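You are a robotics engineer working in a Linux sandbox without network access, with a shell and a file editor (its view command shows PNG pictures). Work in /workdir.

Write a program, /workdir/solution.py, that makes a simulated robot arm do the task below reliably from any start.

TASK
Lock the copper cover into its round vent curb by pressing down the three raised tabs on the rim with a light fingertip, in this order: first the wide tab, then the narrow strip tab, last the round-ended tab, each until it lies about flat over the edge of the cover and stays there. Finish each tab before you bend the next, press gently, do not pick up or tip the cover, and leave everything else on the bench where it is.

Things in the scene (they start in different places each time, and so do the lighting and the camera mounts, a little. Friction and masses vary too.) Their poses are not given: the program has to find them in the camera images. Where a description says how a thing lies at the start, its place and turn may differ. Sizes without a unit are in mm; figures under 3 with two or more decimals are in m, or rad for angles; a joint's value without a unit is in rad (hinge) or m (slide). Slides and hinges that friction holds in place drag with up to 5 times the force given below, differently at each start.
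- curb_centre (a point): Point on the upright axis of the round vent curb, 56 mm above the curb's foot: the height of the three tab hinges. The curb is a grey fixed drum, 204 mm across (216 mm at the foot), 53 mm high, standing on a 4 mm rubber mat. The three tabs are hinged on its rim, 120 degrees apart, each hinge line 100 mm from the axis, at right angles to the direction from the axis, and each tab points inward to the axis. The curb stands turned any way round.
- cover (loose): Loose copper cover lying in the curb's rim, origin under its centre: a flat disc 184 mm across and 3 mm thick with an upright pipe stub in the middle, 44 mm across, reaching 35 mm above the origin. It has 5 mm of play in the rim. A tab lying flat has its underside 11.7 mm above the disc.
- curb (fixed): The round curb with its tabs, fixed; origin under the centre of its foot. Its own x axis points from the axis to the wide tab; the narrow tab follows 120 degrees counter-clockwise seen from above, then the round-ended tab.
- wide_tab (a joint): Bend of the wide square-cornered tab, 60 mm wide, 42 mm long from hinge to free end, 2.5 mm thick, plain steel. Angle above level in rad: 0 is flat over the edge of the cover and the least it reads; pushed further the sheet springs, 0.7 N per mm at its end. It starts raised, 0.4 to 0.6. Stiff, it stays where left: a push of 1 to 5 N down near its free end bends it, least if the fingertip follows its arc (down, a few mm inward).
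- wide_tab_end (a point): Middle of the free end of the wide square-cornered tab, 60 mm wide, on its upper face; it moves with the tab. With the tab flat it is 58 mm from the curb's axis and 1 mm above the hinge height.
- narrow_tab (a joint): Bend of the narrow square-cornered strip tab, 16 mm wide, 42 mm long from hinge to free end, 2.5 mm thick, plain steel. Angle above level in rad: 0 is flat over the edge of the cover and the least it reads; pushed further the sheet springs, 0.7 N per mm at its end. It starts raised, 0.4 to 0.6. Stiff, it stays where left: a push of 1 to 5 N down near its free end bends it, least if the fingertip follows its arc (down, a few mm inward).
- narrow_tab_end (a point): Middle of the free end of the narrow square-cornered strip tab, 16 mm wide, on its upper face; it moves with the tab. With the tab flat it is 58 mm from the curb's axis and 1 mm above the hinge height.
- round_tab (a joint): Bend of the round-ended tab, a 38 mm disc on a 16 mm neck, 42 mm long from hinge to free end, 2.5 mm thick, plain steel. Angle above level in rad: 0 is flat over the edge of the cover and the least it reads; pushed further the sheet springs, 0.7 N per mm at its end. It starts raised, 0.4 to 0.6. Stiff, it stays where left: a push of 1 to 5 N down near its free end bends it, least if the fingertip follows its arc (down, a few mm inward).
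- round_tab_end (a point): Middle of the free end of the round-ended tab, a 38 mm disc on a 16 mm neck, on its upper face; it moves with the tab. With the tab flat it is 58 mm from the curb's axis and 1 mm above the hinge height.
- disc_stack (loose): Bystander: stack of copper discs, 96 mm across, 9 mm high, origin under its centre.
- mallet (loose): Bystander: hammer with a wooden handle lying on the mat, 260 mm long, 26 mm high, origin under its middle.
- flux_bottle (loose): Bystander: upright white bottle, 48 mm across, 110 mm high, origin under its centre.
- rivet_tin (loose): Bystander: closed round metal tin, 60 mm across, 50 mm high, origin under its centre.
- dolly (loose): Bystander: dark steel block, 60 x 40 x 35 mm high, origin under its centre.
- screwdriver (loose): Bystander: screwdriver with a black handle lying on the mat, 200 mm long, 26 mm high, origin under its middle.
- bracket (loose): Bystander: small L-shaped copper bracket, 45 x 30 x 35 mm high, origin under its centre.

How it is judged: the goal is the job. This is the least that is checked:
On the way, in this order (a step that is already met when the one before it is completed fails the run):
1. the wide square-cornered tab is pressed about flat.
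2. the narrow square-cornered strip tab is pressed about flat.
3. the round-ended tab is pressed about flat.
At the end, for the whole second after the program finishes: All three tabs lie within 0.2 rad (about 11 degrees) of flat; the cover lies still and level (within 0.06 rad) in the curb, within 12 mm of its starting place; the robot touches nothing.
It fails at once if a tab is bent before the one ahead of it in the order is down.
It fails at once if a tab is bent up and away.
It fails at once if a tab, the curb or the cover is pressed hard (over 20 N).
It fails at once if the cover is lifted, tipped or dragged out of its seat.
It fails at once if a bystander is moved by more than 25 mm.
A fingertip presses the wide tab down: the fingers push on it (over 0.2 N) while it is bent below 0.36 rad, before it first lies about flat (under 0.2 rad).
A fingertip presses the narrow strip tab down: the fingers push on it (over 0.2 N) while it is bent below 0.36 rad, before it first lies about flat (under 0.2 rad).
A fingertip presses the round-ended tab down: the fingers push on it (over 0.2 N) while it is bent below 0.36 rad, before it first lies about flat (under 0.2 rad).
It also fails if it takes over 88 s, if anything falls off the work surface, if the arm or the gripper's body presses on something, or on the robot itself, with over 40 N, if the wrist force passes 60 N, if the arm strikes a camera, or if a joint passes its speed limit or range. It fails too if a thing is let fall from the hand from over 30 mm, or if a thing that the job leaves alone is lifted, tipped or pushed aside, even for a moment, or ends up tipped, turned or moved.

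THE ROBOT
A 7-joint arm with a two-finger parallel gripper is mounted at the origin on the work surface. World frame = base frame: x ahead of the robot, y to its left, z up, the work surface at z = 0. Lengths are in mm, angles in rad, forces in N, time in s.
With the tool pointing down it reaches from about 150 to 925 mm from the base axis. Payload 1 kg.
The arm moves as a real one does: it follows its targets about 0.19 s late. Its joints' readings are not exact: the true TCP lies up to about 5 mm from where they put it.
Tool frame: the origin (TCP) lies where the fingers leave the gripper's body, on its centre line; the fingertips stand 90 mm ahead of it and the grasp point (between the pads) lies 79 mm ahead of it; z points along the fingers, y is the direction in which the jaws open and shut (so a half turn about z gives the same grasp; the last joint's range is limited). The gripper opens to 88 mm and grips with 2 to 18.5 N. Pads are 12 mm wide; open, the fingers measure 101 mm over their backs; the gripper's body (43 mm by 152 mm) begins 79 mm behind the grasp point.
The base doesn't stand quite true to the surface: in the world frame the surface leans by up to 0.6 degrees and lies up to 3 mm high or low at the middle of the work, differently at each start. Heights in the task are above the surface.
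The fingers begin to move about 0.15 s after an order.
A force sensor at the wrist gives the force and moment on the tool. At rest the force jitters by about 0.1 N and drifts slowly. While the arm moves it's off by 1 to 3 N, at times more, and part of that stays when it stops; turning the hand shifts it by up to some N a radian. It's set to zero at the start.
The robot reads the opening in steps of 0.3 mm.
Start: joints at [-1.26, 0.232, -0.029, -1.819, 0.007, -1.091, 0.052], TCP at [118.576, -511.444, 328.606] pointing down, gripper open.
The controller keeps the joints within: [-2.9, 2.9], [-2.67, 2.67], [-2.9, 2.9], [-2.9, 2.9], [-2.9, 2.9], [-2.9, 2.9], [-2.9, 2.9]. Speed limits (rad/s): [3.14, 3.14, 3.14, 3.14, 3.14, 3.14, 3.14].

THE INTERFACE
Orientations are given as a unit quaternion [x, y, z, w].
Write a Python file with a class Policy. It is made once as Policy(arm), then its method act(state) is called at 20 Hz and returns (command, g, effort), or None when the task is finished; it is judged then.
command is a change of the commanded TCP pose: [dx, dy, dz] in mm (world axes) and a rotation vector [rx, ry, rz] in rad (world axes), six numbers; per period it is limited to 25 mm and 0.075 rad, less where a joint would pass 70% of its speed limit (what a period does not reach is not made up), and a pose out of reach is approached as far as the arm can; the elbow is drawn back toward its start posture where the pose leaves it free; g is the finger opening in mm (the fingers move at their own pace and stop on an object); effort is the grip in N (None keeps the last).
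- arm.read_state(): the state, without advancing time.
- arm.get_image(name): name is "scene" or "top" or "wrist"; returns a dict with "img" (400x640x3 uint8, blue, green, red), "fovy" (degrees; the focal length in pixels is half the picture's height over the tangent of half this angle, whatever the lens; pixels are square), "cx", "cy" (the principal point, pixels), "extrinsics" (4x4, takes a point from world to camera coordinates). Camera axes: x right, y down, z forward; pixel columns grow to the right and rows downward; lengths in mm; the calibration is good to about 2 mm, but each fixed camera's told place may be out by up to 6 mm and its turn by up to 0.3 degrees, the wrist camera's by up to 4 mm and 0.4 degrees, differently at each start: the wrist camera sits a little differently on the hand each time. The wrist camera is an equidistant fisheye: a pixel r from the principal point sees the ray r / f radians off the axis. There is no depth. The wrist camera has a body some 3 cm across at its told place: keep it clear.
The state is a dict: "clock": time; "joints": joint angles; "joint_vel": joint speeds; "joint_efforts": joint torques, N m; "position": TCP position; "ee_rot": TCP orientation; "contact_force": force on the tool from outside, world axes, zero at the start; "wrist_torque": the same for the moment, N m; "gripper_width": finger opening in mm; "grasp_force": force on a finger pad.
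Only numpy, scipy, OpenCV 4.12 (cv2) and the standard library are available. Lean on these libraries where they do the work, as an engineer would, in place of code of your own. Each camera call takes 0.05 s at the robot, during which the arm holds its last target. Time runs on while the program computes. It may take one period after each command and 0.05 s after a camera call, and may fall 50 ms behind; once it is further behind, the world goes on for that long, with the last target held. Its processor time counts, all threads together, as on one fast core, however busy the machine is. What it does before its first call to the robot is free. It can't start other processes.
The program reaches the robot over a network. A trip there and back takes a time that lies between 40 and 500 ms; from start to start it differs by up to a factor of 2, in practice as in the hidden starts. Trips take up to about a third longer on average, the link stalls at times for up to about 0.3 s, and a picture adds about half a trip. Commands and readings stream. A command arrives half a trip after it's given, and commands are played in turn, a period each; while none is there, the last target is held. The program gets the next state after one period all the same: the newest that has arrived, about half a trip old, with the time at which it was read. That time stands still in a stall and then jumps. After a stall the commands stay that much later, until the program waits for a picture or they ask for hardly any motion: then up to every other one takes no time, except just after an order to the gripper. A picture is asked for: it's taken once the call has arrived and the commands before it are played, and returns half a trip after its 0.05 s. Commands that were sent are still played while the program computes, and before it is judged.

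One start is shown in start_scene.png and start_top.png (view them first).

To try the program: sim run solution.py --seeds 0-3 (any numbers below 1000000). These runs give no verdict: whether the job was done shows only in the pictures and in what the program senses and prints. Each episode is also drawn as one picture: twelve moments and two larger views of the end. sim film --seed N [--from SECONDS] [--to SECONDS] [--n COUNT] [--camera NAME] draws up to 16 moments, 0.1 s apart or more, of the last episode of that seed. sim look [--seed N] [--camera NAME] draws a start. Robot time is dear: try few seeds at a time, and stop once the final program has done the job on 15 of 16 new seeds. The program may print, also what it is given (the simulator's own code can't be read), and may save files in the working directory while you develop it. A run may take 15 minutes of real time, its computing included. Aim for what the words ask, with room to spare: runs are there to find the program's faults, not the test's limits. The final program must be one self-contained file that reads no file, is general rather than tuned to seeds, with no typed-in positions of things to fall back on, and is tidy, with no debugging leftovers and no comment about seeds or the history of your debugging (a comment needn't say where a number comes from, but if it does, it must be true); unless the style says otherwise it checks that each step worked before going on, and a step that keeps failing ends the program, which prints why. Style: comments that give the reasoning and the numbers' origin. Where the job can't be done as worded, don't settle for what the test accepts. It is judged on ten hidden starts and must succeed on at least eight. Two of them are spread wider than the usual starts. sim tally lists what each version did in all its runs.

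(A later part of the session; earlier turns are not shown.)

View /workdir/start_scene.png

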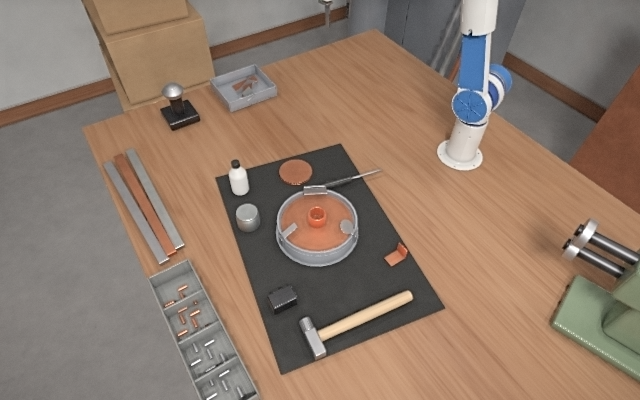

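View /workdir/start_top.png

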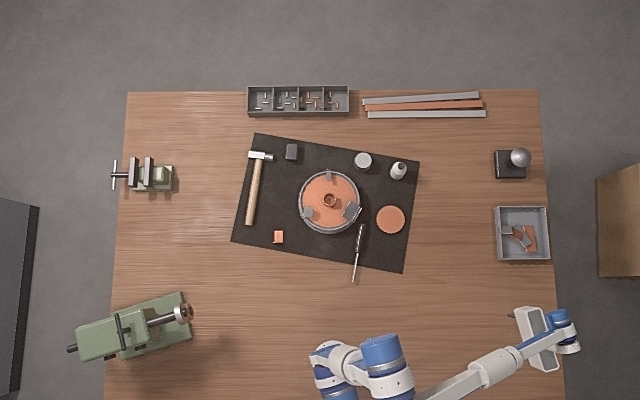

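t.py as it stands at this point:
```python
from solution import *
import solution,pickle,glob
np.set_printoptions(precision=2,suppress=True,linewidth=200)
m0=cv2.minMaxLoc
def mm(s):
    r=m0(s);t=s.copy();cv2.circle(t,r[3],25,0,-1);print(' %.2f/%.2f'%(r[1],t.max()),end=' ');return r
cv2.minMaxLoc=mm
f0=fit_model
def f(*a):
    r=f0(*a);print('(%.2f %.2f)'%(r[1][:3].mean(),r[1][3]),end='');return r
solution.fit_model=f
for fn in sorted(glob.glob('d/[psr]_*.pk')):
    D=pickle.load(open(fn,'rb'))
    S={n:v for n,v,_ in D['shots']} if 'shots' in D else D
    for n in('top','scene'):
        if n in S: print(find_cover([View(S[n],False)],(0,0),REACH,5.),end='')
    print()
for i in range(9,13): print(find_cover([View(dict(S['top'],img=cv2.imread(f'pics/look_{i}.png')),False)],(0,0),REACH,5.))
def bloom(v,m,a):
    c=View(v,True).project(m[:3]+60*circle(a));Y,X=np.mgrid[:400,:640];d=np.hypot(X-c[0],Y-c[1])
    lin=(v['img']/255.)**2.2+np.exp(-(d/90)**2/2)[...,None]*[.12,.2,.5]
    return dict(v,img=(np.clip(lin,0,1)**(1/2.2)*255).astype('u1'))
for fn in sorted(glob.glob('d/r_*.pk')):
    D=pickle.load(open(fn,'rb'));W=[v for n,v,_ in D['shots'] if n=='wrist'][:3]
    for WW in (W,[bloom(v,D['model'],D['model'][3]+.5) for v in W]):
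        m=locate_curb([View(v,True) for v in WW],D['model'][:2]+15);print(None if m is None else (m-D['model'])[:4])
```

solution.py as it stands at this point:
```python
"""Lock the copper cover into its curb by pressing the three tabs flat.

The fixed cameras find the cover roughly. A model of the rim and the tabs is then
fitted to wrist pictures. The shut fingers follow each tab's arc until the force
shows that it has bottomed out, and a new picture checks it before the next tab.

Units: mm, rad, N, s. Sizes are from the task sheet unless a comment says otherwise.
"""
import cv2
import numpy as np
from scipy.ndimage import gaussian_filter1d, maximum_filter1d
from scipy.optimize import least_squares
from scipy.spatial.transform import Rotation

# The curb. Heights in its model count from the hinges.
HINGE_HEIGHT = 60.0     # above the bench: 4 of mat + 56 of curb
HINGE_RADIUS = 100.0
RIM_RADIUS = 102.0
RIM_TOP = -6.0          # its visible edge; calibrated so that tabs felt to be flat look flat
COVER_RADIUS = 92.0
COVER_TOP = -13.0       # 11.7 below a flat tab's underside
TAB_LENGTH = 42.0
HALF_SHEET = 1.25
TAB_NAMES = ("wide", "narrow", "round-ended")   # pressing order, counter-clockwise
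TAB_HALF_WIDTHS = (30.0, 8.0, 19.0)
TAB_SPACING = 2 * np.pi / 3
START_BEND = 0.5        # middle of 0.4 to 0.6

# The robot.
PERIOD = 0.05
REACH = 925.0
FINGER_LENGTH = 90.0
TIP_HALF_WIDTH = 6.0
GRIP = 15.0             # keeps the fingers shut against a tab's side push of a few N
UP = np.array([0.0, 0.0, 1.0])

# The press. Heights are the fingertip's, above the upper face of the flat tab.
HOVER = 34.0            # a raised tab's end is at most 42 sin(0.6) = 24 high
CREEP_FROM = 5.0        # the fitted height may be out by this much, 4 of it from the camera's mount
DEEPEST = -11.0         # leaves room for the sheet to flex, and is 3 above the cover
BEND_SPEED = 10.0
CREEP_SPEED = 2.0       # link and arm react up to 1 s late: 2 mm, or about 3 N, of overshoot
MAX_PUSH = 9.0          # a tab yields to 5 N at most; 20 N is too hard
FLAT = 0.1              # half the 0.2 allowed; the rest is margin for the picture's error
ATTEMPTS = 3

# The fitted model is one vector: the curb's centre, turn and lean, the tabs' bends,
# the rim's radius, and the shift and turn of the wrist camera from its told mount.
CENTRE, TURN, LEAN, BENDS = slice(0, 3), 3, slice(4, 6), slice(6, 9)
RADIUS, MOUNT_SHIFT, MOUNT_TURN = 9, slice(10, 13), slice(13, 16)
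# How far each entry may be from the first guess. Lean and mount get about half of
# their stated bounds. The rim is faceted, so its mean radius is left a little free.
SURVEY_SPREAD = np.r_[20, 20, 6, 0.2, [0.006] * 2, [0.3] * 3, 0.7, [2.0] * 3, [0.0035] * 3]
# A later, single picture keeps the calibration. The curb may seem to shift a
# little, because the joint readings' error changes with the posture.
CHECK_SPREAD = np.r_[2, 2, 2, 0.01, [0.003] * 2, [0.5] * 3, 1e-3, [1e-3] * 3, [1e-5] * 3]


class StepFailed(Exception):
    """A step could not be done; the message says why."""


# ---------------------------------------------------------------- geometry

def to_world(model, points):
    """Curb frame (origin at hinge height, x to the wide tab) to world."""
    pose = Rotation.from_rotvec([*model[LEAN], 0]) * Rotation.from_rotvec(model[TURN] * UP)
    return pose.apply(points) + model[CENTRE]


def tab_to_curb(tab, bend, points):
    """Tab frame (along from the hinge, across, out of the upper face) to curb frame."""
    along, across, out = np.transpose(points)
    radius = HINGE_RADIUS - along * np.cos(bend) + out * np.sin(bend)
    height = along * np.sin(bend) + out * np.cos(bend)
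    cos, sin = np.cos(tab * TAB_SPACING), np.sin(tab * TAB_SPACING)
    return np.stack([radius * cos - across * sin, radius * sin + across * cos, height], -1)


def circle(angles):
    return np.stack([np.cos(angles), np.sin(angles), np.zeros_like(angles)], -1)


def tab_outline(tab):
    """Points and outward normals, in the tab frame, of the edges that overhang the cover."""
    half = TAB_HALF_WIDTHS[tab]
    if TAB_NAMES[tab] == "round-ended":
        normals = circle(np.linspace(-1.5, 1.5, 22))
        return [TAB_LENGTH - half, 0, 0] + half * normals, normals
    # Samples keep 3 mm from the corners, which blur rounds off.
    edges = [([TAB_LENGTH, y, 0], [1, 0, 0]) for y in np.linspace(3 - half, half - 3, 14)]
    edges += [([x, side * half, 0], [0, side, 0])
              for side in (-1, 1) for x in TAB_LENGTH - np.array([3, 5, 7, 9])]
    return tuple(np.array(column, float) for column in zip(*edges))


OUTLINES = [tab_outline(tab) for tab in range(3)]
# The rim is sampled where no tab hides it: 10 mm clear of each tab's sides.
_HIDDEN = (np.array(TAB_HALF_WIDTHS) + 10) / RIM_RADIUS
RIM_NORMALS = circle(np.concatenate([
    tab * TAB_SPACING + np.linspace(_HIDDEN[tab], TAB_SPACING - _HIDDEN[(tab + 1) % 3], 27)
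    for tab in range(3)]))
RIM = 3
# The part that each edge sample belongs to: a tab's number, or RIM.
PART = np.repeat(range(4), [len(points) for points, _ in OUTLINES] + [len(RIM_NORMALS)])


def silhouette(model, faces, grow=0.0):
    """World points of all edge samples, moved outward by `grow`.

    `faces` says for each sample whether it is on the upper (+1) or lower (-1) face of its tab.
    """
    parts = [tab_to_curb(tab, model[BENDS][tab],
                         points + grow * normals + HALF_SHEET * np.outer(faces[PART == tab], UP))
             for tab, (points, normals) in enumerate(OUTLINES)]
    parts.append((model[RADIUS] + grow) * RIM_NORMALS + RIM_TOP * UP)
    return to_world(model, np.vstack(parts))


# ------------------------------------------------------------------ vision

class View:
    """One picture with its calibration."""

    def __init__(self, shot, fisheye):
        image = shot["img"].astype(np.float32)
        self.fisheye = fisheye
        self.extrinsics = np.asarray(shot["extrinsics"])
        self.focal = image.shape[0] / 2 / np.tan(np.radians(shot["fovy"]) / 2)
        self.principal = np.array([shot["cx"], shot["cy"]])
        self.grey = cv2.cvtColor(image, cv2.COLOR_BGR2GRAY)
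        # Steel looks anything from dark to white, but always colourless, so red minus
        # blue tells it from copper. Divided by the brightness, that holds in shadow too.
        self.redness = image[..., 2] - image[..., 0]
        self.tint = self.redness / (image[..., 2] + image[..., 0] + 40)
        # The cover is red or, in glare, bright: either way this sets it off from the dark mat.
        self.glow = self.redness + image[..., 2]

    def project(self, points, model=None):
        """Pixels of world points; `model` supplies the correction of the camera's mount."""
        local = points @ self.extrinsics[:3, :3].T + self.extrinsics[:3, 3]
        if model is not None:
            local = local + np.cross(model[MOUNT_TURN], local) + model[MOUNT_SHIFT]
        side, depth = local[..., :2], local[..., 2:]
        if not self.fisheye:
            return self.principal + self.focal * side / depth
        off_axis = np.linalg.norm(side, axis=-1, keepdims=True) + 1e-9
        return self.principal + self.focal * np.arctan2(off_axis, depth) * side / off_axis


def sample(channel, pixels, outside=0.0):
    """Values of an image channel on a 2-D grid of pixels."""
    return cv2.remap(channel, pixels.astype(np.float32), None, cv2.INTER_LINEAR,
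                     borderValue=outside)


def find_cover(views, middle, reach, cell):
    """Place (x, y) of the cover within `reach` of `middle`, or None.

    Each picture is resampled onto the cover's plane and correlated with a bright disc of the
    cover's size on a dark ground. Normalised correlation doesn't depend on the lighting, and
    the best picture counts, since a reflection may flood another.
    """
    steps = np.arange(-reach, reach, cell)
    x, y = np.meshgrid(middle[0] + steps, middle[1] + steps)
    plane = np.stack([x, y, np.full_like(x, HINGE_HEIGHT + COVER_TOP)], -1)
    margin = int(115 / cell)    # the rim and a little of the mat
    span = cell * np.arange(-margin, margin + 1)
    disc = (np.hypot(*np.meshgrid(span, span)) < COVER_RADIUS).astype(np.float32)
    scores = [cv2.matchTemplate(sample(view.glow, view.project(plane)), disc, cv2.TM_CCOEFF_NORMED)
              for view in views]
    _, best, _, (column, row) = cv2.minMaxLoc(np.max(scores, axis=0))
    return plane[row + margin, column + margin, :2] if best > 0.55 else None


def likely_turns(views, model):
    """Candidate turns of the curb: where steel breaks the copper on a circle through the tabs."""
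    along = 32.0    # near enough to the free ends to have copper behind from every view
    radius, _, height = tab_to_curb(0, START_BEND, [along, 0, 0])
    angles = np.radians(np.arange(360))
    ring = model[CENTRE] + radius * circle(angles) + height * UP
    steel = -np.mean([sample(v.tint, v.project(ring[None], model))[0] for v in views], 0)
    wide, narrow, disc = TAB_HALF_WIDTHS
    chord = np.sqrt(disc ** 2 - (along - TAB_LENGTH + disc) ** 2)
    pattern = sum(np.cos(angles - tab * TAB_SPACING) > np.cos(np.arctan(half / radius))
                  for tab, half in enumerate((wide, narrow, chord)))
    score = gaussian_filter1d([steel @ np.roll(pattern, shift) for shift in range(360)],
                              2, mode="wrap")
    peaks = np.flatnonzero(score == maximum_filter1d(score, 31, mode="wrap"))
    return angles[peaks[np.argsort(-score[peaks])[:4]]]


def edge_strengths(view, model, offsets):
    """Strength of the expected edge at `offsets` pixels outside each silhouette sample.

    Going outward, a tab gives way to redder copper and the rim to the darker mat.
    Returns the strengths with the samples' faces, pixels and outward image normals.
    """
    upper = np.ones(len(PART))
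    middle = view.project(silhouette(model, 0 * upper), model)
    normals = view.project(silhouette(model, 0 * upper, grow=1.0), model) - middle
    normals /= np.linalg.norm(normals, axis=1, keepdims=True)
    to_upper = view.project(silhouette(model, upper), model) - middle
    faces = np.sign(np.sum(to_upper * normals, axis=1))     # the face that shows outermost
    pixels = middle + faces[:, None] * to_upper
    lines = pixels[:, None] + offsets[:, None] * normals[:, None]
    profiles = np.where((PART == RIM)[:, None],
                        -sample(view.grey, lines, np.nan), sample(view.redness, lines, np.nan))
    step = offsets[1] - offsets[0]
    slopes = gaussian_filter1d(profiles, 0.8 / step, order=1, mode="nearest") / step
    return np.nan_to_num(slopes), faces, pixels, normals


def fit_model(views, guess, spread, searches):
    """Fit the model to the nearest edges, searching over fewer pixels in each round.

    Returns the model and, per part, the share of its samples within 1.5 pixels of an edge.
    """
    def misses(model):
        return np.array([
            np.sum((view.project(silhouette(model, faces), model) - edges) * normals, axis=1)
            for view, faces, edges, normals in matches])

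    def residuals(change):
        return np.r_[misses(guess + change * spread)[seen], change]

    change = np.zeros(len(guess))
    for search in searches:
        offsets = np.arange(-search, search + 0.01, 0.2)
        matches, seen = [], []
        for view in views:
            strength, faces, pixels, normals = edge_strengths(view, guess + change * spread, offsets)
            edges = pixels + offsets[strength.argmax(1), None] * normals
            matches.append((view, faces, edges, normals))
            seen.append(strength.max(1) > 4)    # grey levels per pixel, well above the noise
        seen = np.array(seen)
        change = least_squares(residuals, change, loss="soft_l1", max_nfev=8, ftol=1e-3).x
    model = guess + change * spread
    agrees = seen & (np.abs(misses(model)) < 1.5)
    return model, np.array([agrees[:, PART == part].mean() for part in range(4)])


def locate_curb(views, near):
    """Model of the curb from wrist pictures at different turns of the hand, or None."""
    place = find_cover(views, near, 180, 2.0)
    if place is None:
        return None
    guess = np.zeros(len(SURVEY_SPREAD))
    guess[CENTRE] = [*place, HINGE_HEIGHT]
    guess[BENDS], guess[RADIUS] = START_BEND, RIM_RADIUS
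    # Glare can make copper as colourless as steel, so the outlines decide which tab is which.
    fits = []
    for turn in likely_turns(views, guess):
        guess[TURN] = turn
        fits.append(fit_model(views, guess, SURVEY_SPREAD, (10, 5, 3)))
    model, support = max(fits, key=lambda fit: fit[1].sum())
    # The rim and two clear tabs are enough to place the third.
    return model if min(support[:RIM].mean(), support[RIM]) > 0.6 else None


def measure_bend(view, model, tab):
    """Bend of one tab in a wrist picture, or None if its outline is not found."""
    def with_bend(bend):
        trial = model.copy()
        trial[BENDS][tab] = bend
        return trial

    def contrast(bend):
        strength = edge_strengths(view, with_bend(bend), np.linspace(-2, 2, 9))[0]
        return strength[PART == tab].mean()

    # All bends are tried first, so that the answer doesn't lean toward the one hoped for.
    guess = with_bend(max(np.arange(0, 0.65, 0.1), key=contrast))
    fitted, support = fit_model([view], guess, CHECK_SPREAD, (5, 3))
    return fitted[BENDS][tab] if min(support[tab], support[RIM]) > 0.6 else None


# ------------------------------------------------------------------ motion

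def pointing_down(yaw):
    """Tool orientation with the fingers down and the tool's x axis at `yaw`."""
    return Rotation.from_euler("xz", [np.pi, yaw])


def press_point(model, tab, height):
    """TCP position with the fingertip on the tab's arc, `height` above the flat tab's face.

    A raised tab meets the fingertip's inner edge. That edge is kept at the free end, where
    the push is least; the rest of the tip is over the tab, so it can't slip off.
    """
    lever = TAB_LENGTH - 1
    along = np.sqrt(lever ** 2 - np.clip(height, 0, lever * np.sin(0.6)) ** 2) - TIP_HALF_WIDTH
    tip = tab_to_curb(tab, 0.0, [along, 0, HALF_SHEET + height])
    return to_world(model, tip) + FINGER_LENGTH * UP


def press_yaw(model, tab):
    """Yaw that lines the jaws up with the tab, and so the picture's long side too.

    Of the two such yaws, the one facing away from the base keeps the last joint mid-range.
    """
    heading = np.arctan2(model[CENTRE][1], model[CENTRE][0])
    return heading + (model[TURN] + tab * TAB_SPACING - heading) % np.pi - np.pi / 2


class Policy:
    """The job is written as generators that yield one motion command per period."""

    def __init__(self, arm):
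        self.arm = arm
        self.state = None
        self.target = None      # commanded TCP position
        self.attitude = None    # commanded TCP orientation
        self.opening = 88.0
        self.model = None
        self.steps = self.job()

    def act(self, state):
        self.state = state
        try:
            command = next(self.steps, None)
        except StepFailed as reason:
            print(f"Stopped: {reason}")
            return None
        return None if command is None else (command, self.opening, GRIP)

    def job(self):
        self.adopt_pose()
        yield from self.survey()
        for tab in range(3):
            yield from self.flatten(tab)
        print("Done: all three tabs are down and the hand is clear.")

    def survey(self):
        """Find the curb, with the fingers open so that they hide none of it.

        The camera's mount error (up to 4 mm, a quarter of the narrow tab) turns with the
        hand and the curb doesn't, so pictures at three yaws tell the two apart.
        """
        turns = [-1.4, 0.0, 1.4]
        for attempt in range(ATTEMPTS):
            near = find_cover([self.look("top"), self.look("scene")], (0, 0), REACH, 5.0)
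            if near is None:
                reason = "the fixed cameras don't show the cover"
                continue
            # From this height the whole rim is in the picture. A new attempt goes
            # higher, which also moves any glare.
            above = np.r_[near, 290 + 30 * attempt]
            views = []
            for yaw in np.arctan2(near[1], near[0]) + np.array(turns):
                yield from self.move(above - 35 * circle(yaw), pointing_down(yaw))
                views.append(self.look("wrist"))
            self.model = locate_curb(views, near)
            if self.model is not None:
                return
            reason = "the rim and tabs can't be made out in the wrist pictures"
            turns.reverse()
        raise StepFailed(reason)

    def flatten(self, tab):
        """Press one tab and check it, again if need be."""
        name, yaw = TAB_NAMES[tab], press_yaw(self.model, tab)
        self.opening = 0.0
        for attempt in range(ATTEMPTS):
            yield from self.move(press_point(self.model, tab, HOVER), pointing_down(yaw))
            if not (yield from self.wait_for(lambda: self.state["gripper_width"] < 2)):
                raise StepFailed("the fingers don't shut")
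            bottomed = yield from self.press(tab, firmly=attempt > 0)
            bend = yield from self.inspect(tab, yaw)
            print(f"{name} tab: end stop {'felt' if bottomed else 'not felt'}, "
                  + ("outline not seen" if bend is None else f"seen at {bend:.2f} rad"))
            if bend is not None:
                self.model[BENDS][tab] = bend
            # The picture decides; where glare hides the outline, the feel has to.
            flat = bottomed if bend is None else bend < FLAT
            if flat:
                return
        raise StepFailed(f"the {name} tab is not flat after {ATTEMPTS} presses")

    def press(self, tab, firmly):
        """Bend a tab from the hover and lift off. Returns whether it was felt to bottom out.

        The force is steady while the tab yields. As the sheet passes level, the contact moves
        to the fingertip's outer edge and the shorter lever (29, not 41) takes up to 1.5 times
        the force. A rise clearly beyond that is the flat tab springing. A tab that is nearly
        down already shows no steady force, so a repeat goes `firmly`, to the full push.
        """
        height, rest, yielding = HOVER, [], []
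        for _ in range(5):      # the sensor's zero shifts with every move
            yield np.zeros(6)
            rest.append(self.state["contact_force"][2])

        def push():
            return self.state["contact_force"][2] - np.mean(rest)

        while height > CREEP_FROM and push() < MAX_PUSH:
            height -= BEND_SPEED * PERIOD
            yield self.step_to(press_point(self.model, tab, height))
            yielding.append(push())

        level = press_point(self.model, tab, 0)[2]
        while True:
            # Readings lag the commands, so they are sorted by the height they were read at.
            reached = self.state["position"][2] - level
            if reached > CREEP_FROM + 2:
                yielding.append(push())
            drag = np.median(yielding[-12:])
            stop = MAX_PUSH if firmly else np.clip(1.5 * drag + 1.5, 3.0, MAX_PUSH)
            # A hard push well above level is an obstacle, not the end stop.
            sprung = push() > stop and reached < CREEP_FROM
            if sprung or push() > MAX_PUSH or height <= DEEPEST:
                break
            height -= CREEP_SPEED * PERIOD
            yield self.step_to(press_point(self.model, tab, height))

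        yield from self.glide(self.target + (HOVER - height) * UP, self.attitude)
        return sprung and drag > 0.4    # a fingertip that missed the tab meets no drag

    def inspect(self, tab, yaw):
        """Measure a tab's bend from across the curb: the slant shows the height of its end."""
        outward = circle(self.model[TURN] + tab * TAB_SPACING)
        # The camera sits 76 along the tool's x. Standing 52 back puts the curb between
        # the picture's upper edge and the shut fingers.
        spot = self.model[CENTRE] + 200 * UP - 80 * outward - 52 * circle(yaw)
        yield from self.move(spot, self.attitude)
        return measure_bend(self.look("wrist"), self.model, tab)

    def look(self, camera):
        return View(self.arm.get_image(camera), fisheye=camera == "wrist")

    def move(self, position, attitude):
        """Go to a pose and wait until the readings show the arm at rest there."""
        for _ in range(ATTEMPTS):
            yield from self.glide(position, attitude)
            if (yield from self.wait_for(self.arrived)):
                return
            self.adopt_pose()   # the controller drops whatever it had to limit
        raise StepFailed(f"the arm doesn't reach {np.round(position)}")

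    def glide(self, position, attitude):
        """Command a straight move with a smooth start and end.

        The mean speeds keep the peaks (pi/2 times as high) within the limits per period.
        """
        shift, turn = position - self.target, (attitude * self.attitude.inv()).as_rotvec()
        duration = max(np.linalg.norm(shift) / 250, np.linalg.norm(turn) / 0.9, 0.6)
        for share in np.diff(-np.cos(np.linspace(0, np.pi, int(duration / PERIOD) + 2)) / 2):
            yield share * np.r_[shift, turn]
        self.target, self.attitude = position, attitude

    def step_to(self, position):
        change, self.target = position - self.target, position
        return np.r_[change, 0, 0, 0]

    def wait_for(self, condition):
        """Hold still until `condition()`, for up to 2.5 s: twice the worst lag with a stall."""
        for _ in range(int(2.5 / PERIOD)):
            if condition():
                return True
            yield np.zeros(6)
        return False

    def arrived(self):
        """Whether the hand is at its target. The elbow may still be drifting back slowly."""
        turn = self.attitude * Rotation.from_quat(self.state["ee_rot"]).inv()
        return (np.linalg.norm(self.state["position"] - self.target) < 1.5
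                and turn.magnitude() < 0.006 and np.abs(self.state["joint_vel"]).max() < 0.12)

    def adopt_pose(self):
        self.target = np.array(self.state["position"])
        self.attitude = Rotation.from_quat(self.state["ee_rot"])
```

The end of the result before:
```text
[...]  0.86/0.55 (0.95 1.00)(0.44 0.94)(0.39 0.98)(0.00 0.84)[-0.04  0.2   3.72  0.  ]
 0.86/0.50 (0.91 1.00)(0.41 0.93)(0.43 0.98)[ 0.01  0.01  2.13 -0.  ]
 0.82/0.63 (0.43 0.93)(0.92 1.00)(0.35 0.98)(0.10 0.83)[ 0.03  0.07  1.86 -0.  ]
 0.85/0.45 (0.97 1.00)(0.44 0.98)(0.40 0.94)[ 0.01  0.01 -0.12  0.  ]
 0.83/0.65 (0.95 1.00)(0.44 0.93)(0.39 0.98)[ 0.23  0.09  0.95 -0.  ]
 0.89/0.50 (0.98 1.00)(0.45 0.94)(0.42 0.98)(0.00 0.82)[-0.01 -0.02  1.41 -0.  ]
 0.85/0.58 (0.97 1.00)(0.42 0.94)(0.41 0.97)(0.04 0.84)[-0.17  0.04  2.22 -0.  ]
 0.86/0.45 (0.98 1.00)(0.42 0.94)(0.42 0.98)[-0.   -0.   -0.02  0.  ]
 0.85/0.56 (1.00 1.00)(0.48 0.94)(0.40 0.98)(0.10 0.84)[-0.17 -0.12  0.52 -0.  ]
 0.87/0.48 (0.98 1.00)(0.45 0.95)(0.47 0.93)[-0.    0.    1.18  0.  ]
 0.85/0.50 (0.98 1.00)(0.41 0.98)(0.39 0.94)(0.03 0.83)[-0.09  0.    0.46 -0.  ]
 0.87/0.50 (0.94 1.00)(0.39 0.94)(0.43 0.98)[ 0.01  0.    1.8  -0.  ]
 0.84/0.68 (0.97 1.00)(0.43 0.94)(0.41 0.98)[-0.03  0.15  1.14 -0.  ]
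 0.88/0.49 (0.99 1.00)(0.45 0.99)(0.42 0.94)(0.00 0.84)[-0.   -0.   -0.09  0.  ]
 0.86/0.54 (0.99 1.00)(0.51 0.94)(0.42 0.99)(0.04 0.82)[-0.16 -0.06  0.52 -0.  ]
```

```bash
cd /workdir; python3 - <<'E'
s=open('solution.py').read()
old='''    scores = [cv2.matchTemplate(sample(view.glow, view.project(plane)), disc, cv2.TM_CCOEFF_NORMED)
              for view in views]
'''
assert old in s
s=s.replace(old,'''    # Beyond a picture's border the plane is filled in bright, so that it can't pass for the mat.
    maps = [sample(view.glow, view.project(plane), float(np.percentile(view.glow, 75)))
            for view in views]
    scores = [cv2.matchTemplate(glow, disc, cv2.TM_CCOEFF_NORMED) for glow in maps]
''').replace('''    return plane[row + margin, column + margin, :2] if best > 0.55 else None''','''    # The cover scores about 0.85.
    return plane[row + margin, column + margin, :2] if best > 0.65 else None''')
open('solution.py','w').write(s)
E
python3 t.py
```

```text
 0.85/0.54 [495. -75.] 0.83/0.51 [500. -65.]
 0.83/0.53 [550. -40.] 0.88/0.52 [540. -30.]
 0.86/0.53 [555. 175.] 0.87/0.63 [565. 170.]
 0.85/0.54 [495. -75.] 0.83/0.51 [500. -65.]
 0.84/0.54 [545. 180.] 0.89/0.53 [545. 175.]
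 0.85/0.52 [480.  35.] 0.83/0.54 [480.  40.]
 0.86/0.53 [555. 175.]
 0.86/0.54 [620.  65.] 0.90/0.58 [625.  70.]
 0.85/0.54 [595.  -5.] 0.88/0.56 [595.   0.]
 0.83/0.53 [550. -40.]
 0.87/0.55 [515.  30.] 0.88/0.55 [520.  35.]
 0.87/0.52 [525. 160.] 0.78/0.58 [525. 180.]
 0.84/0.53 [ 520. -160.] 0.86/0.59 [ 515. -165.]
 0.87/0.54 [ 550. -120.]
 0.87/0.57 [ 515. -140.]
 0.88/0.53 [ 520. -100.]
 0.85/0.52 [570. 150.]
 0.87/0.46 (0.98 1.00)(0.42 0.98)(0.44 0.94)(0.00 0.84)[-0.02  0.01  1.22 -0.  ]
 0.86/0.55 (0.95 1.00)(0.44 0.94)(0.39 0.98)(0.00 0.84)[-0.04  0.2   3.72  0.  ]
 0.85/0.45 (0.92 1.00)(0.40 0.94)(0.38 0.98)[-0.   -0.01  2.16 -0.  ]
 0.83/0.63 (0.43 0.93)(0.92 1.00)(0.35 0.98)(0.10 0.83)[ 0.03  0.07  1.86 -0.  ]
 0.85/0.45 (0.97 1.00)(0.44 0.98)(0.40 0.94)[ 0.01  0.01 -0.12  0.  ]
 0.83/0.65 (0.95 1.00)(0.44 0.93)(0.39 0.98)[ 0.23  0.09  0.95 -0.  ]
 0.89/0.50 (0.98 1.00)(0.45 0.94)(0.42 0.98)(0.00 0.82)[-0.01 -0.02  1.41 -0.  ]
 0.86/0.57 (0.97 1.00)(0.42 0.94)(0.41 0.97)(0.04 0.84)[-0.17  0.04  2.22 -0.  ]
 0.86/0.45 (0.98 1.00)(0.42 0.94)(0.42 0.98)[-0.   -0.   -0.02  0.  ]
 0.85/0.56 (1.00 1.00)(0.48 0.94)(0.40 0.98)(0.10 0.84)[-0.17 -0.12  0.52 -0.  ]
 0.87/0.46 (0.98 1.00)(0.45 0.95)(0.47 0.93)[-0.    0.    1.18  0.  ]
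 0.85/0.47 (0.98 1.00)(0.41 0.98)(0.39 0.94)(0.03 0.83)[-0.09  0.    0.46 -0.  ]
 0.87/0.50 (0.94 1.00)(0.39 0.94)(0.43 0.98)[ 0.01  0.    1.8  -0.  ]
 0.84/0.68 (0.97 1.00)(0.43 0.94)(0.41 0.98)[-0.03  0.15  1.14 -0.  ]
 0.88/0.49 (0.99 1.00)(0.45 0.99)(0.42 0.94)(0.00 0.84)[-0.   -0.   -0.09  0.  ]
 0.86/0.54 (0.99 1.00)(0.51 0.94)(0.42 0.99)(0.04 0.82)[-0.16 -0.06  0.52 -0.  ]
```

```bash
cd /workdir; sed -n 115,200p solution.py; sim run solution.py --seeds 109 | grep -v drawn; sim run solution.py --seeds 200-204 | grep -v drawn
```

```text
             for tab, (points, normals) in enumerate(OUTLINES)]
    parts.append((model[RADIUS] + grow) * RIM_NORMALS + RIM_TOP * UP)
    return to_world(model, np.vstack(parts))


# ------------------------------------------------------------------ vision

class View:
    """One picture with its calibration."""

    def __init__(self, shot, fisheye):
        image = shot["img"].astype(np.float32)
        self.fisheye = fisheye
        self.extrinsics = np.asarray(shot["extrinsics"])
        self.focal = image.shape[0] / 2 / np.tan(np.radians(shot["fovy"]) / 2)
        self.principal = np.array([shot["cx"], shot["cy"]])
        self.grey = cv2.cvtColor(image, cv2.COLOR_BGR2GRAY)
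        # Steel looks anything from dark to white, but always colourless, so red minus
        # blue tells it from copper. Divided by the brightness, that holds in shadow too.
        self.redness = image[..., 2] - image[..., 0]
        self.tint = self.redness / (image[..., 2] + image[..., 0] + 40)
        # The cover is red or, in glare, bright: either way this sets it off from the dark mat.
        self.glow = self.redness + image[..., 2]

    def project(self, points, model=None):
        """Pixels of world points; `model` supplies the correction of the camera's mount."""
        local = points @ self.extrinsics[:3, :3].T + self.extrinsics[:3, 3]
        if model is not None:
            local = local + np.cross(model[MOUNT_TURN], local) + model[MOUNT_SHIFT]
        side, depth = local[..., :2], local[..., 2:]
        if not self.fisheye:
            return self.principal + self.focal * side / depth
        off_axis = np.linalg.norm(side, axis=-1, keepdims=True) + 1e-9
        return self.principal + self.focal * np.arctan2(off_axis, depth) * side / off_axis


def sample(channel, pixels, outside=0.0):
    """Values of an image channel on a 2-D grid of pixels."""
    return cv2.remap(channel, pixels.astype(np.float32), None, cv2.INTER_LINEAR,
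                     borderValue=outside)


def find_cover(views, middle, reach, cell):
    """Place (x, y) of the cover within `reach` of `middle`, or None.

    Each picture is resampled onto the cover's plane and correlated with a bright disc of the
    cover's size on a dark ground. Normalised correlation doesn't depend on the lighting, and
    the best picture counts, since a reflection may flood another.
    """
    steps = np.arange(-reach, reach, cell)
    x, y = np.meshgrid(middle[0] + steps, middle[1] + steps)
    plane = np.stack([x, y, np.full_like(x, HINGE_HEIGHT + COVER_TOP)], -1)
    margin = int(115 / cell)    # the rim and a little of the mat
    span = cell * np.arange(-margin, margin + 1)
    disc = (np.hypot(*np.meshgrid(span, span)) < COVER_RADIUS).astype(np.float32)
    # Beyond a picture's border the plane is filled in bright, so that it can't pass for the mat.
    maps = [sample(view.glow, view.project(plane), float(np.percentile(view.glow, 75)))
            for view in views]
    scores = [cv2.matchTemplate(glow, disc, cv2.TM_CCOEFF_NORMED) for glow in maps]
    _, best, _, (column, row) = cv2.minMaxLoc(np.max(scores, axis=0))
    # The cover scores about 0.85.
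    return plane[row + margin, column + margin, :2] if best > 0.65 else None


def likely_turns(views, model):
    """Candidate turns of the curb: where steel breaks the copper on a circle through the tabs."""
    along = 32.0    # near enough to the free ends to have copper behind from every view
    radius, _, height = tab_to_curb(0, START_BEND, [along, 0, 0])
    angles = np.radians(np.arange(360))
    ring = model[CENTRE] + radius * circle(angles) + height * UP
    steel = -np.mean([sample(v.tint, v.project(ring[None], model))[0] for v in views], 0)
    wide, narrow, disc = TAB_HALF_WIDTHS
    chord = np.sqrt(disc ** 2 - (along - TAB_LENGTH + disc) ** 2)
    pattern = sum(np.cos(angles - tab * TAB_SPACING) > np.cos(np.arctan(half / radius))
                  for tab, half in enumerate((wide, narrow, chord)))
    score = gaussian_filter1d([steel @ np.roll(pattern, shift) for shift in range(360)],
                              2, mode="wrap")
    peaks = np.flatnonzero(score == maximum_filter1d(score, 31, mode="wrap"))
    return angles[peaks[np.argsort(-score[peaks])[:4]]]


def edge_strengths(view, model, offsets):
    """Strength of the expected edge at `offsets` pixels outside each silhouette sample.

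    Going outward, a tab gives way to redder copper and the rim to the darker mat.
    Returns the strengths with the samples' faces, pixels and outward image normals.
seed 109: ran (52.89 s, 0.4 s of it while the program computed)
  peaks (forces smoothed over 0.04 s; joint_speed as a share of its limit): {'wrist_N': 6.23, 'joint_speed': 0.44}
  printed:
    wide tab: end stop felt, seen at 0.02 rad
    narrow tab: end stop felt, seen at 0.02 rad
    round-ended tab: end stop felt, seen at 0.03 rad
    Done: all three tabs are down and the hand is clear.
1 run
seed 200: ran (50.98 s, 0.38 s of it while the program computed)
  peaks (forces smoothed over 0.04 s; joint_speed as a share of its limit): {'wrist_N': 8.34, 'joint_speed': 0.44}
  printed:
    wide tab: end stop felt, seen at 0.01 rad
    narrow tab: end stop felt, seen at -0.00 rad
    round-ended tab: end stop felt, seen at 0.03 rad
    Done: all three tabs are down and the hand is clear.
seed 201: ran (51.89 s, 0.37 s of it while the program computed)
  peaks (forces smoothed over 0.04 s; joint_speed as a share of its limit): {'wrist_N': 6.39, 'joint_speed': 0.45}
  printed:
    wide tab: end stop felt, seen at 0.02 rad
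    narrow tab: end stop felt, seen at 0.01 rad
    round-ended tab: end stop felt, seen at 0.03 rad
    Done: all three tabs are down and the hand is clear.
seed 202: ran (54.69 s, 0.42 s of it while the program computed)
  peaks (forces smoothed over 0.04 s; joint_speed as a share of its limit): {'wrist_N': 8.56, 'joint_speed': 0.48}
  printed:
    wide tab: end stop felt, seen at -0.02 rad
    narrow tab: end stop felt, seen at 0.01 rad
    round-ended tab: end stop felt, seen at 0.02 rad
    Done: all three tabs are down and the hand is clear.
seed 203: ran (43.24 s, 0.33 s of it while the program computed)
  peaks (forces smoothed over 0.04 s; joint_speed as a share of its limit): {'wrist_N': 7.8, 'joint_speed': 0.45}
  printed:
    wide tab: end stop felt, seen at 0.01 rad
    narrow tab: end stop felt, seen at 0.01 rad
    round-ended tab: end stop felt, seen at 0.03 rad
    Done: all three tabs are down and the hand is clear.
seed 204: ran (53.9 s, 0.34 s of it while the program computed)
  peaks (forces smoothed over 0.04 s; joint_speed as a share of its limit): {'wrist_N': 7.95, 'joint_speed': 0.44}
  printed:
    wide tab: end stop felt, seen at -0.01 rad
    narrow tab: end stop felt, seen at -0.01 rad
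    round-ended tab: end stop felt, seen at 0.02 rad
    Done: all three tabs are down and the hand is clear.
5 run
```

```bash
cd /workdir; sim run solution.py --seeds 205-210 | grep -v -e drawn -e printed
```

```text
seed 205: ran (56.82 s, 0.35 s of it while the program computed)
  peaks (forces smoothed over 0.04 s; joint_speed as a share of its limit): {'wrist_N': 10.17, 'joint_speed': 0.44}
    wide tab: end stop felt, seen at 0.01 rad
    narrow tab: end stop felt, seen at -0.02 rad
    round-ended tab: end stop felt, seen at 0.02 rad
    Done: all three tabs are down and the hand is clear.
seed 206: ran (52.38 s, 0.48 s of it while the program computed)
  peaks (forces smoothed over 0.04 s; joint_speed as a share of its limit): {'wrist_N': 7.38, 'joint_speed': 0.45}
    wide tab: end stop felt, seen at 0.01 rad
    narrow tab: end stop felt, seen at 0.02 rad
    round-ended tab: end stop felt, seen at 0.03 rad
    Done: all three tabs are down and the hand is clear.
seed 207: ran (57.57 s, 0.48 s of it while the program computed)
  peaks (forces smoothed over 0.04 s; joint_speed as a share of its limit): {'wrist_N': 10.45, 'joint_speed': 0.43}
    wide tab: end stop felt, seen at 0.01 rad
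    narrow tab: end stop felt, seen at 0.00 rad
    round-ended tab: end stop felt, seen at 0.02 rad
    Done: all three tabs are down and the hand is clear.
seed 208: ran (56.44 s, 0.49 s of it while the program computed)
  peaks (forces smoothed over 0.04 s; joint_speed as a share of its limit): {'wrist_N': 7.85, 'joint_speed': 0.44}
    wide tab: end stop felt, seen at 0.03 rad
    narrow tab: end stop felt, seen at 0.02 rad
    round-ended tab: end stop felt, seen at 0.05 rad
    Done: all three tabs are down and the hand is clear.
seed 209: ran (58.29 s, 0.47 s of it while the program computed)
  peaks (forces smoothed over 0.04 s; joint_speed as a share of its limit): {'wrist_N': 9.12, 'joint_speed': 0.45}
    wide tab: end stop felt, seen at 0.00 rad
    narrow tab: end stop felt, seen at 0.00 rad
    round-ended tab: end stop felt, seen at 0.01 rad
    Done: all three tabs are down and the hand is clear.
seed 210: ran (51.87 s, 0.38 s of it while the program computed)
  peaks (forces smoothed over 0.04 s; joint_speed as a share of its limit): {'wrist_N': 7.44, 'joint_speed': 0.44}
    wide tab: end stop felt, seen at -0.01 rad
    narrow tab: end stop felt, seen at -0.01 rad
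    round-ended tab: end stop felt, seen at 0.01 rad
    Done: all three tabs are down and the hand is clear.
6 run
```

```bash
cd /workdir; sim run solution.py --seeds 211-215 | grep -v -e drawn -e printed; sim tally; python3 - <<'E'
import cv2,glob,numpy as np
for part in (0,1):
    T=[]
    for s in range(200+8*part,208+8*part):
        im=cv2.imread(glob.glob(f'pics/film_*_{s}.png')[0])
        z=lambda a:cv2.resize(a,(320,290),interpolation=cv2.INTER_CUBIC)
        t=np.hstack([z(im[65:225,80:270]),z(im[515:675,980:1170]),z(im[690:1020,120:490])]);cv2.putText(t,str(s),(5,20),0,.7,(0,255,255),2);T.append(t)
    cv2.imwrite(f'd/e{part}.png',np.vstack([np.hstack(T[k:k+2]) for k in (0,2,4,6)]))
E
```

View /workdir/d/e0.png

View /workdir/d/e1.png

```text
seed 211: ran (61.77 s, 0.48 s of it while the program computed)
  peaks (forces smoothed over 0.04 s; joint_speed as a share of its limit): {'wrist_N': 11.9, 'joint_speed': 0.43}
    wide tab: end stop felt, seen at 0.01 rad
    narrow tab: end stop felt, seen at 0.01 rad
    round-ended tab: end stop felt, seen at 0.02 rad
    Done: all three tabs are down and the hand is clear.
seed 212: ran (51.94 s, 0.38 s of it while the program computed)
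  peaks (forces smoothed over 0.04 s; joint_speed as a share of its limit): {'wrist_N': 8.91, 'joint_speed': 0.44}
    wide tab: end stop felt, seen at 0.02 rad
    narrow tab: end stop felt, seen at 0.02 rad
    round-ended tab: end stop felt, seen at 0.05 rad
    Done: all three tabs are down and the hand is clear.
seed 213: ran (54.83 s, 0.38 s of it while the program computed)
  peaks (forces smoothed over 0.04 s; joint_speed as a share of its limit): {'wrist_N': 7.88, 'joint_speed': 0.45}
    wide tab: end stop felt, seen at 0.04 rad
    narrow tab: end stop felt, seen at 0.03 rad
    round-ended tab: end stop felt, seen at 0.05 rad
    Done: all three tabs are down and the hand is clear.
seed 214: ran (52.83 s, 0.39 s of it while the program computed)
  peaks (forces smoothed over 0.04 s; joint_speed as a share of its limit): {'wrist_N': 7.95, 'joint_speed': 0.44}
    wide tab: end stop felt, seen at 0.02 rad
    narrow tab: end stop felt, seen at 0.00 rad
    round-ended tab: end stop felt, seen at 0.02 rad
    Done: all three tabs are down and the hand is clear.
seed 215: ran (55.91 s, 0.33 s of it while the program computed)
  peaks (forces smoothed over 0.04 s; joint_speed as a share of its limit): {'wrist_N': 9.04, 'joint_speed': 0.44}
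    wide tab: end stop felt, seen at 0.01 rad
    narrow tab: end stop felt, seen at 0.01 rad
    round-ended tab: end stop felt, seen at 0.02 rad
    Done: all three tabs are down and the hand is clear.
5 run
version 1, probe0.py: 2 runs, on seeds 0,109; peak wrist force 0 N, highest fall 0 mm, largest shift of a thing to be left alone 0 mm
version 2, probe1.py: 3 runs, on seeds 1-3; peak wrist force 1 N, highest fall 0 mm, largest shift of a thing to be left alone 0 mm
version 3, dbg.py: 3 runs, on seeds 1-3; peak wrist force 12 N, highest fall 0 mm, largest shift of a thing to be left alone 0 mm
version 4, dbg.py: 3 runs, on seeds 3-5; peak wrist force 10 N, highest fall 0 mm, largest shift of a thing to be left alone 0 mm
version 5, fault.py: 1 runs, on seeds 6; peak wrist force 10 N, highest fall 0 mm, largest shift of a thing to be left alone 0 mm
version 6, dbg.py: 2 runs, on seeds 7-8; peak wrist force 8 N, highest fall 0 mm, largest shift of a thing to be left alone 0 mm
version 7, solution.py: 11 runs, on seeds 100-110; peak wrist force 9 N, highest fall 0 mm, largest shift of a thing to be left alone 0 mm
version 8, solution.py as it stands: 17 runs, on seeds 109,200-215; peak wrist force 12 N, highest fall 0 mm, largest shift of a thing to be left alone 0 mm
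```

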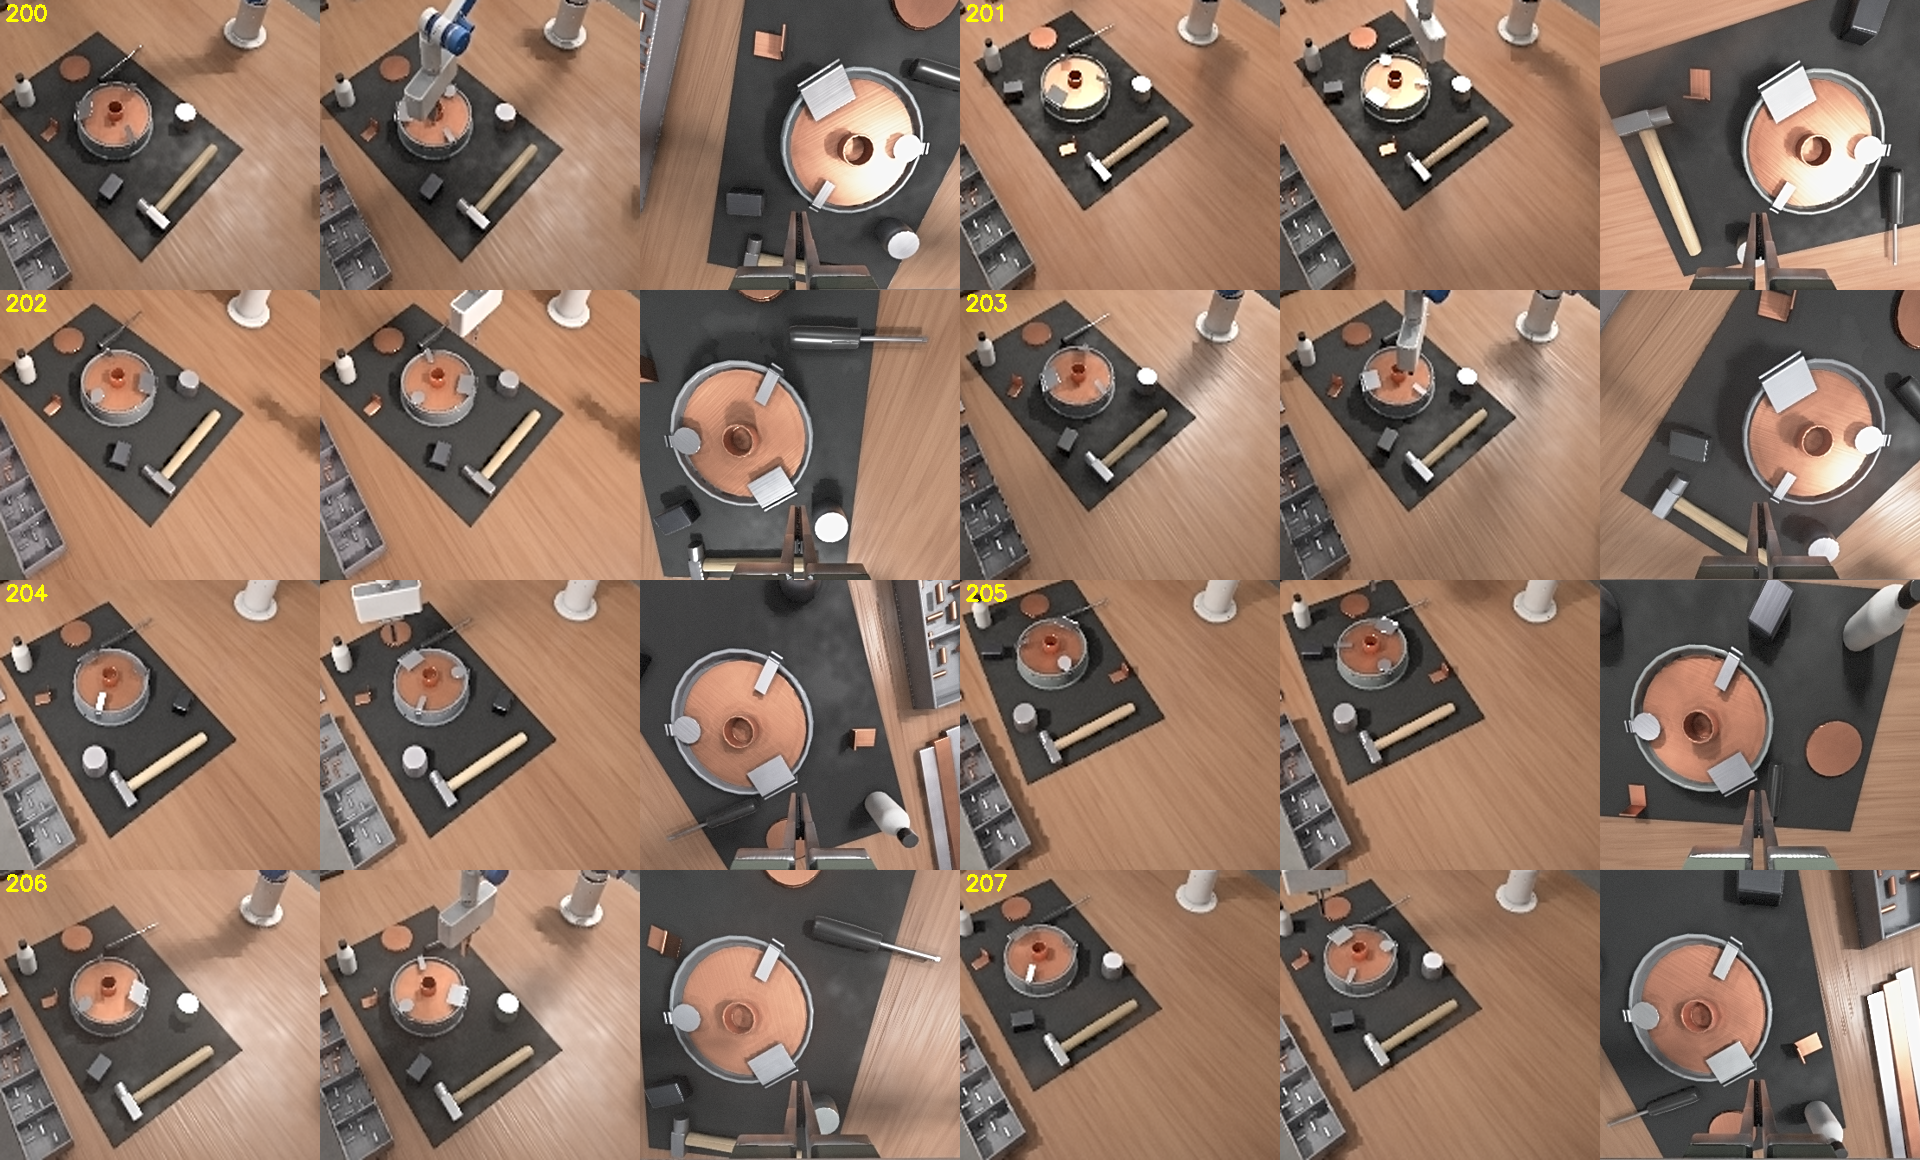

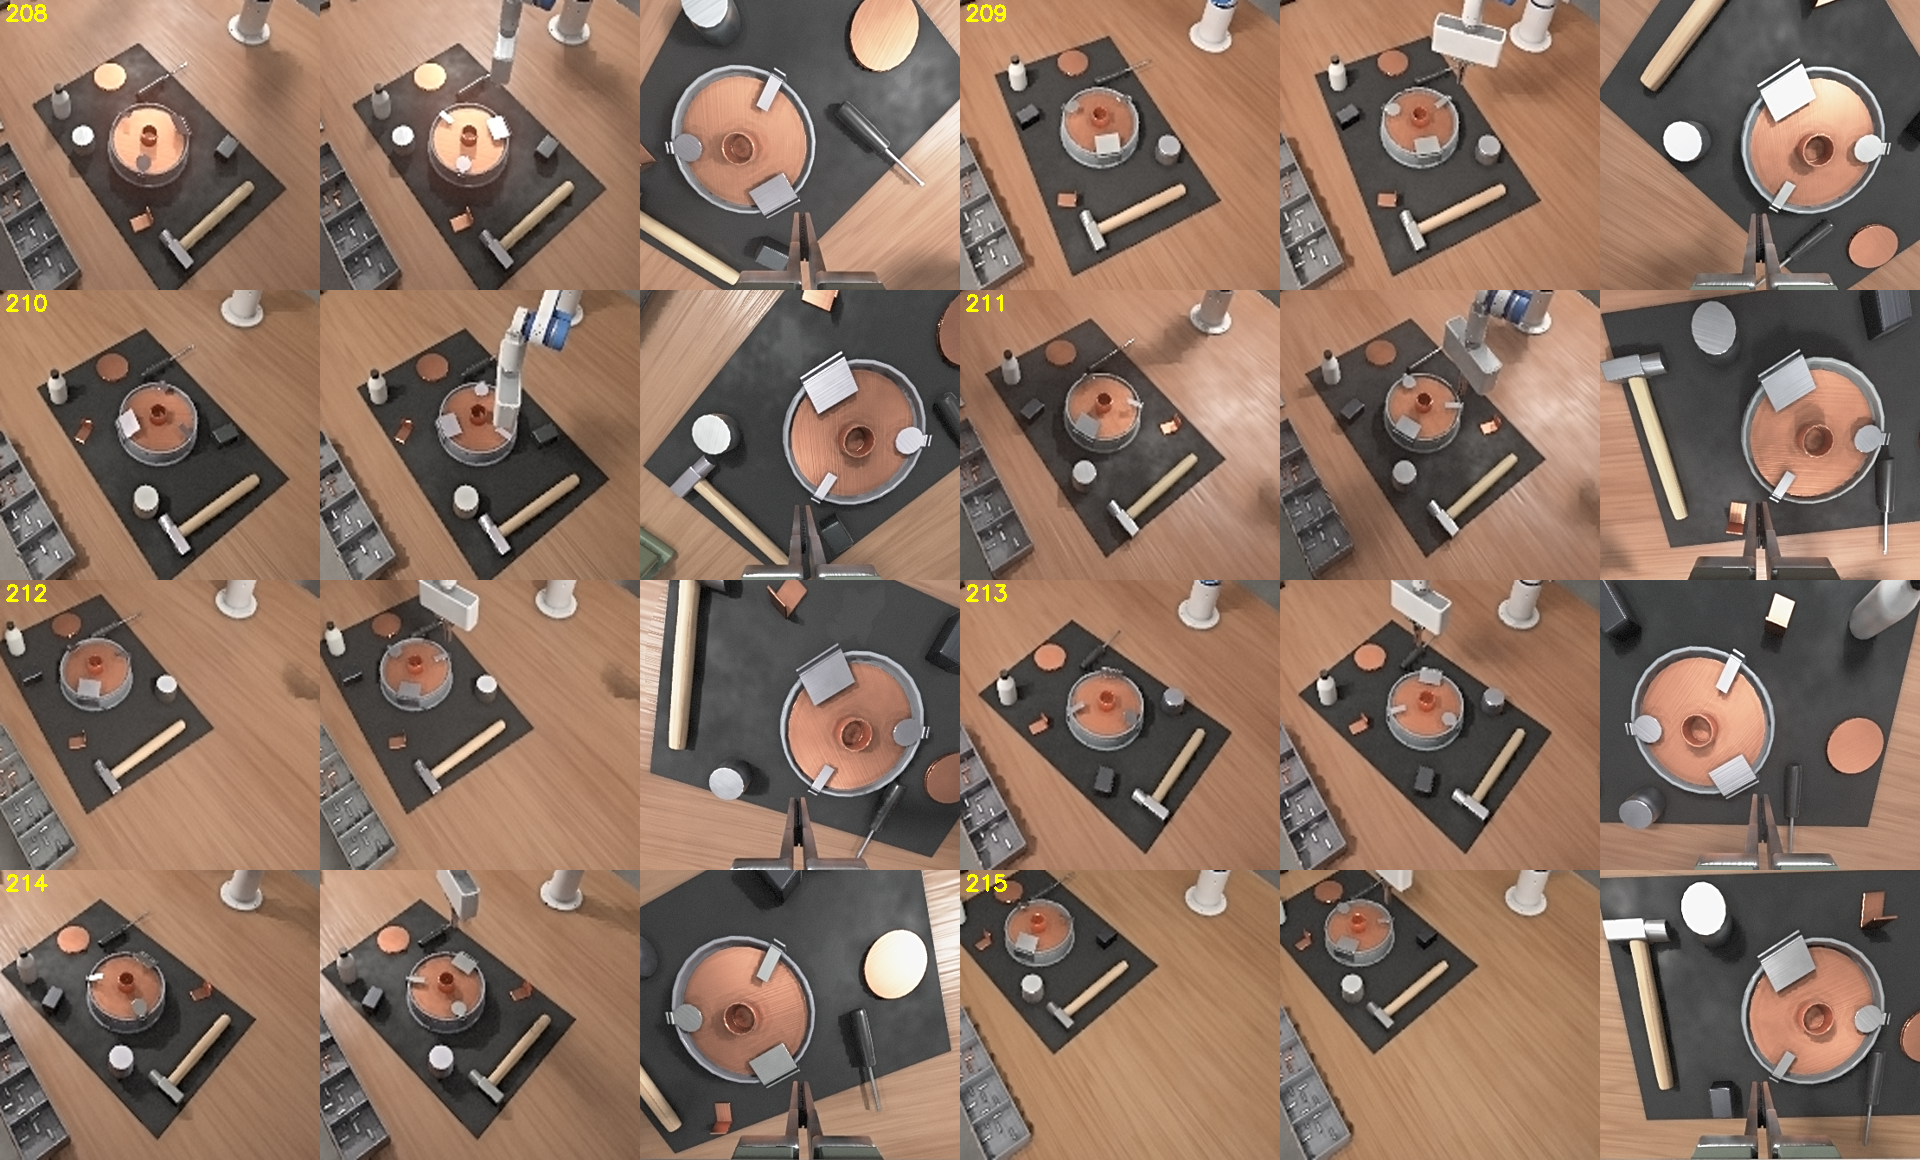

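```bash
cd /workdir; rm -rf a.py t.py ov.py pl.py wrap.py dbg.py fault.py probe0.py probe1.py d __pycache__; ls; grep -n -i -E "seed|pickle|open\(|debug" solution.py; sim tally | tail -1
```

```text
pics
solution.py
start_scene.png
start_top.png
version 8, solution.py as it stands: 17 runs, on seeds 109,200-215; peak wrist force 12 N, highest fall 0 mm, largest shift of a thing to be left alone 0 mm
```

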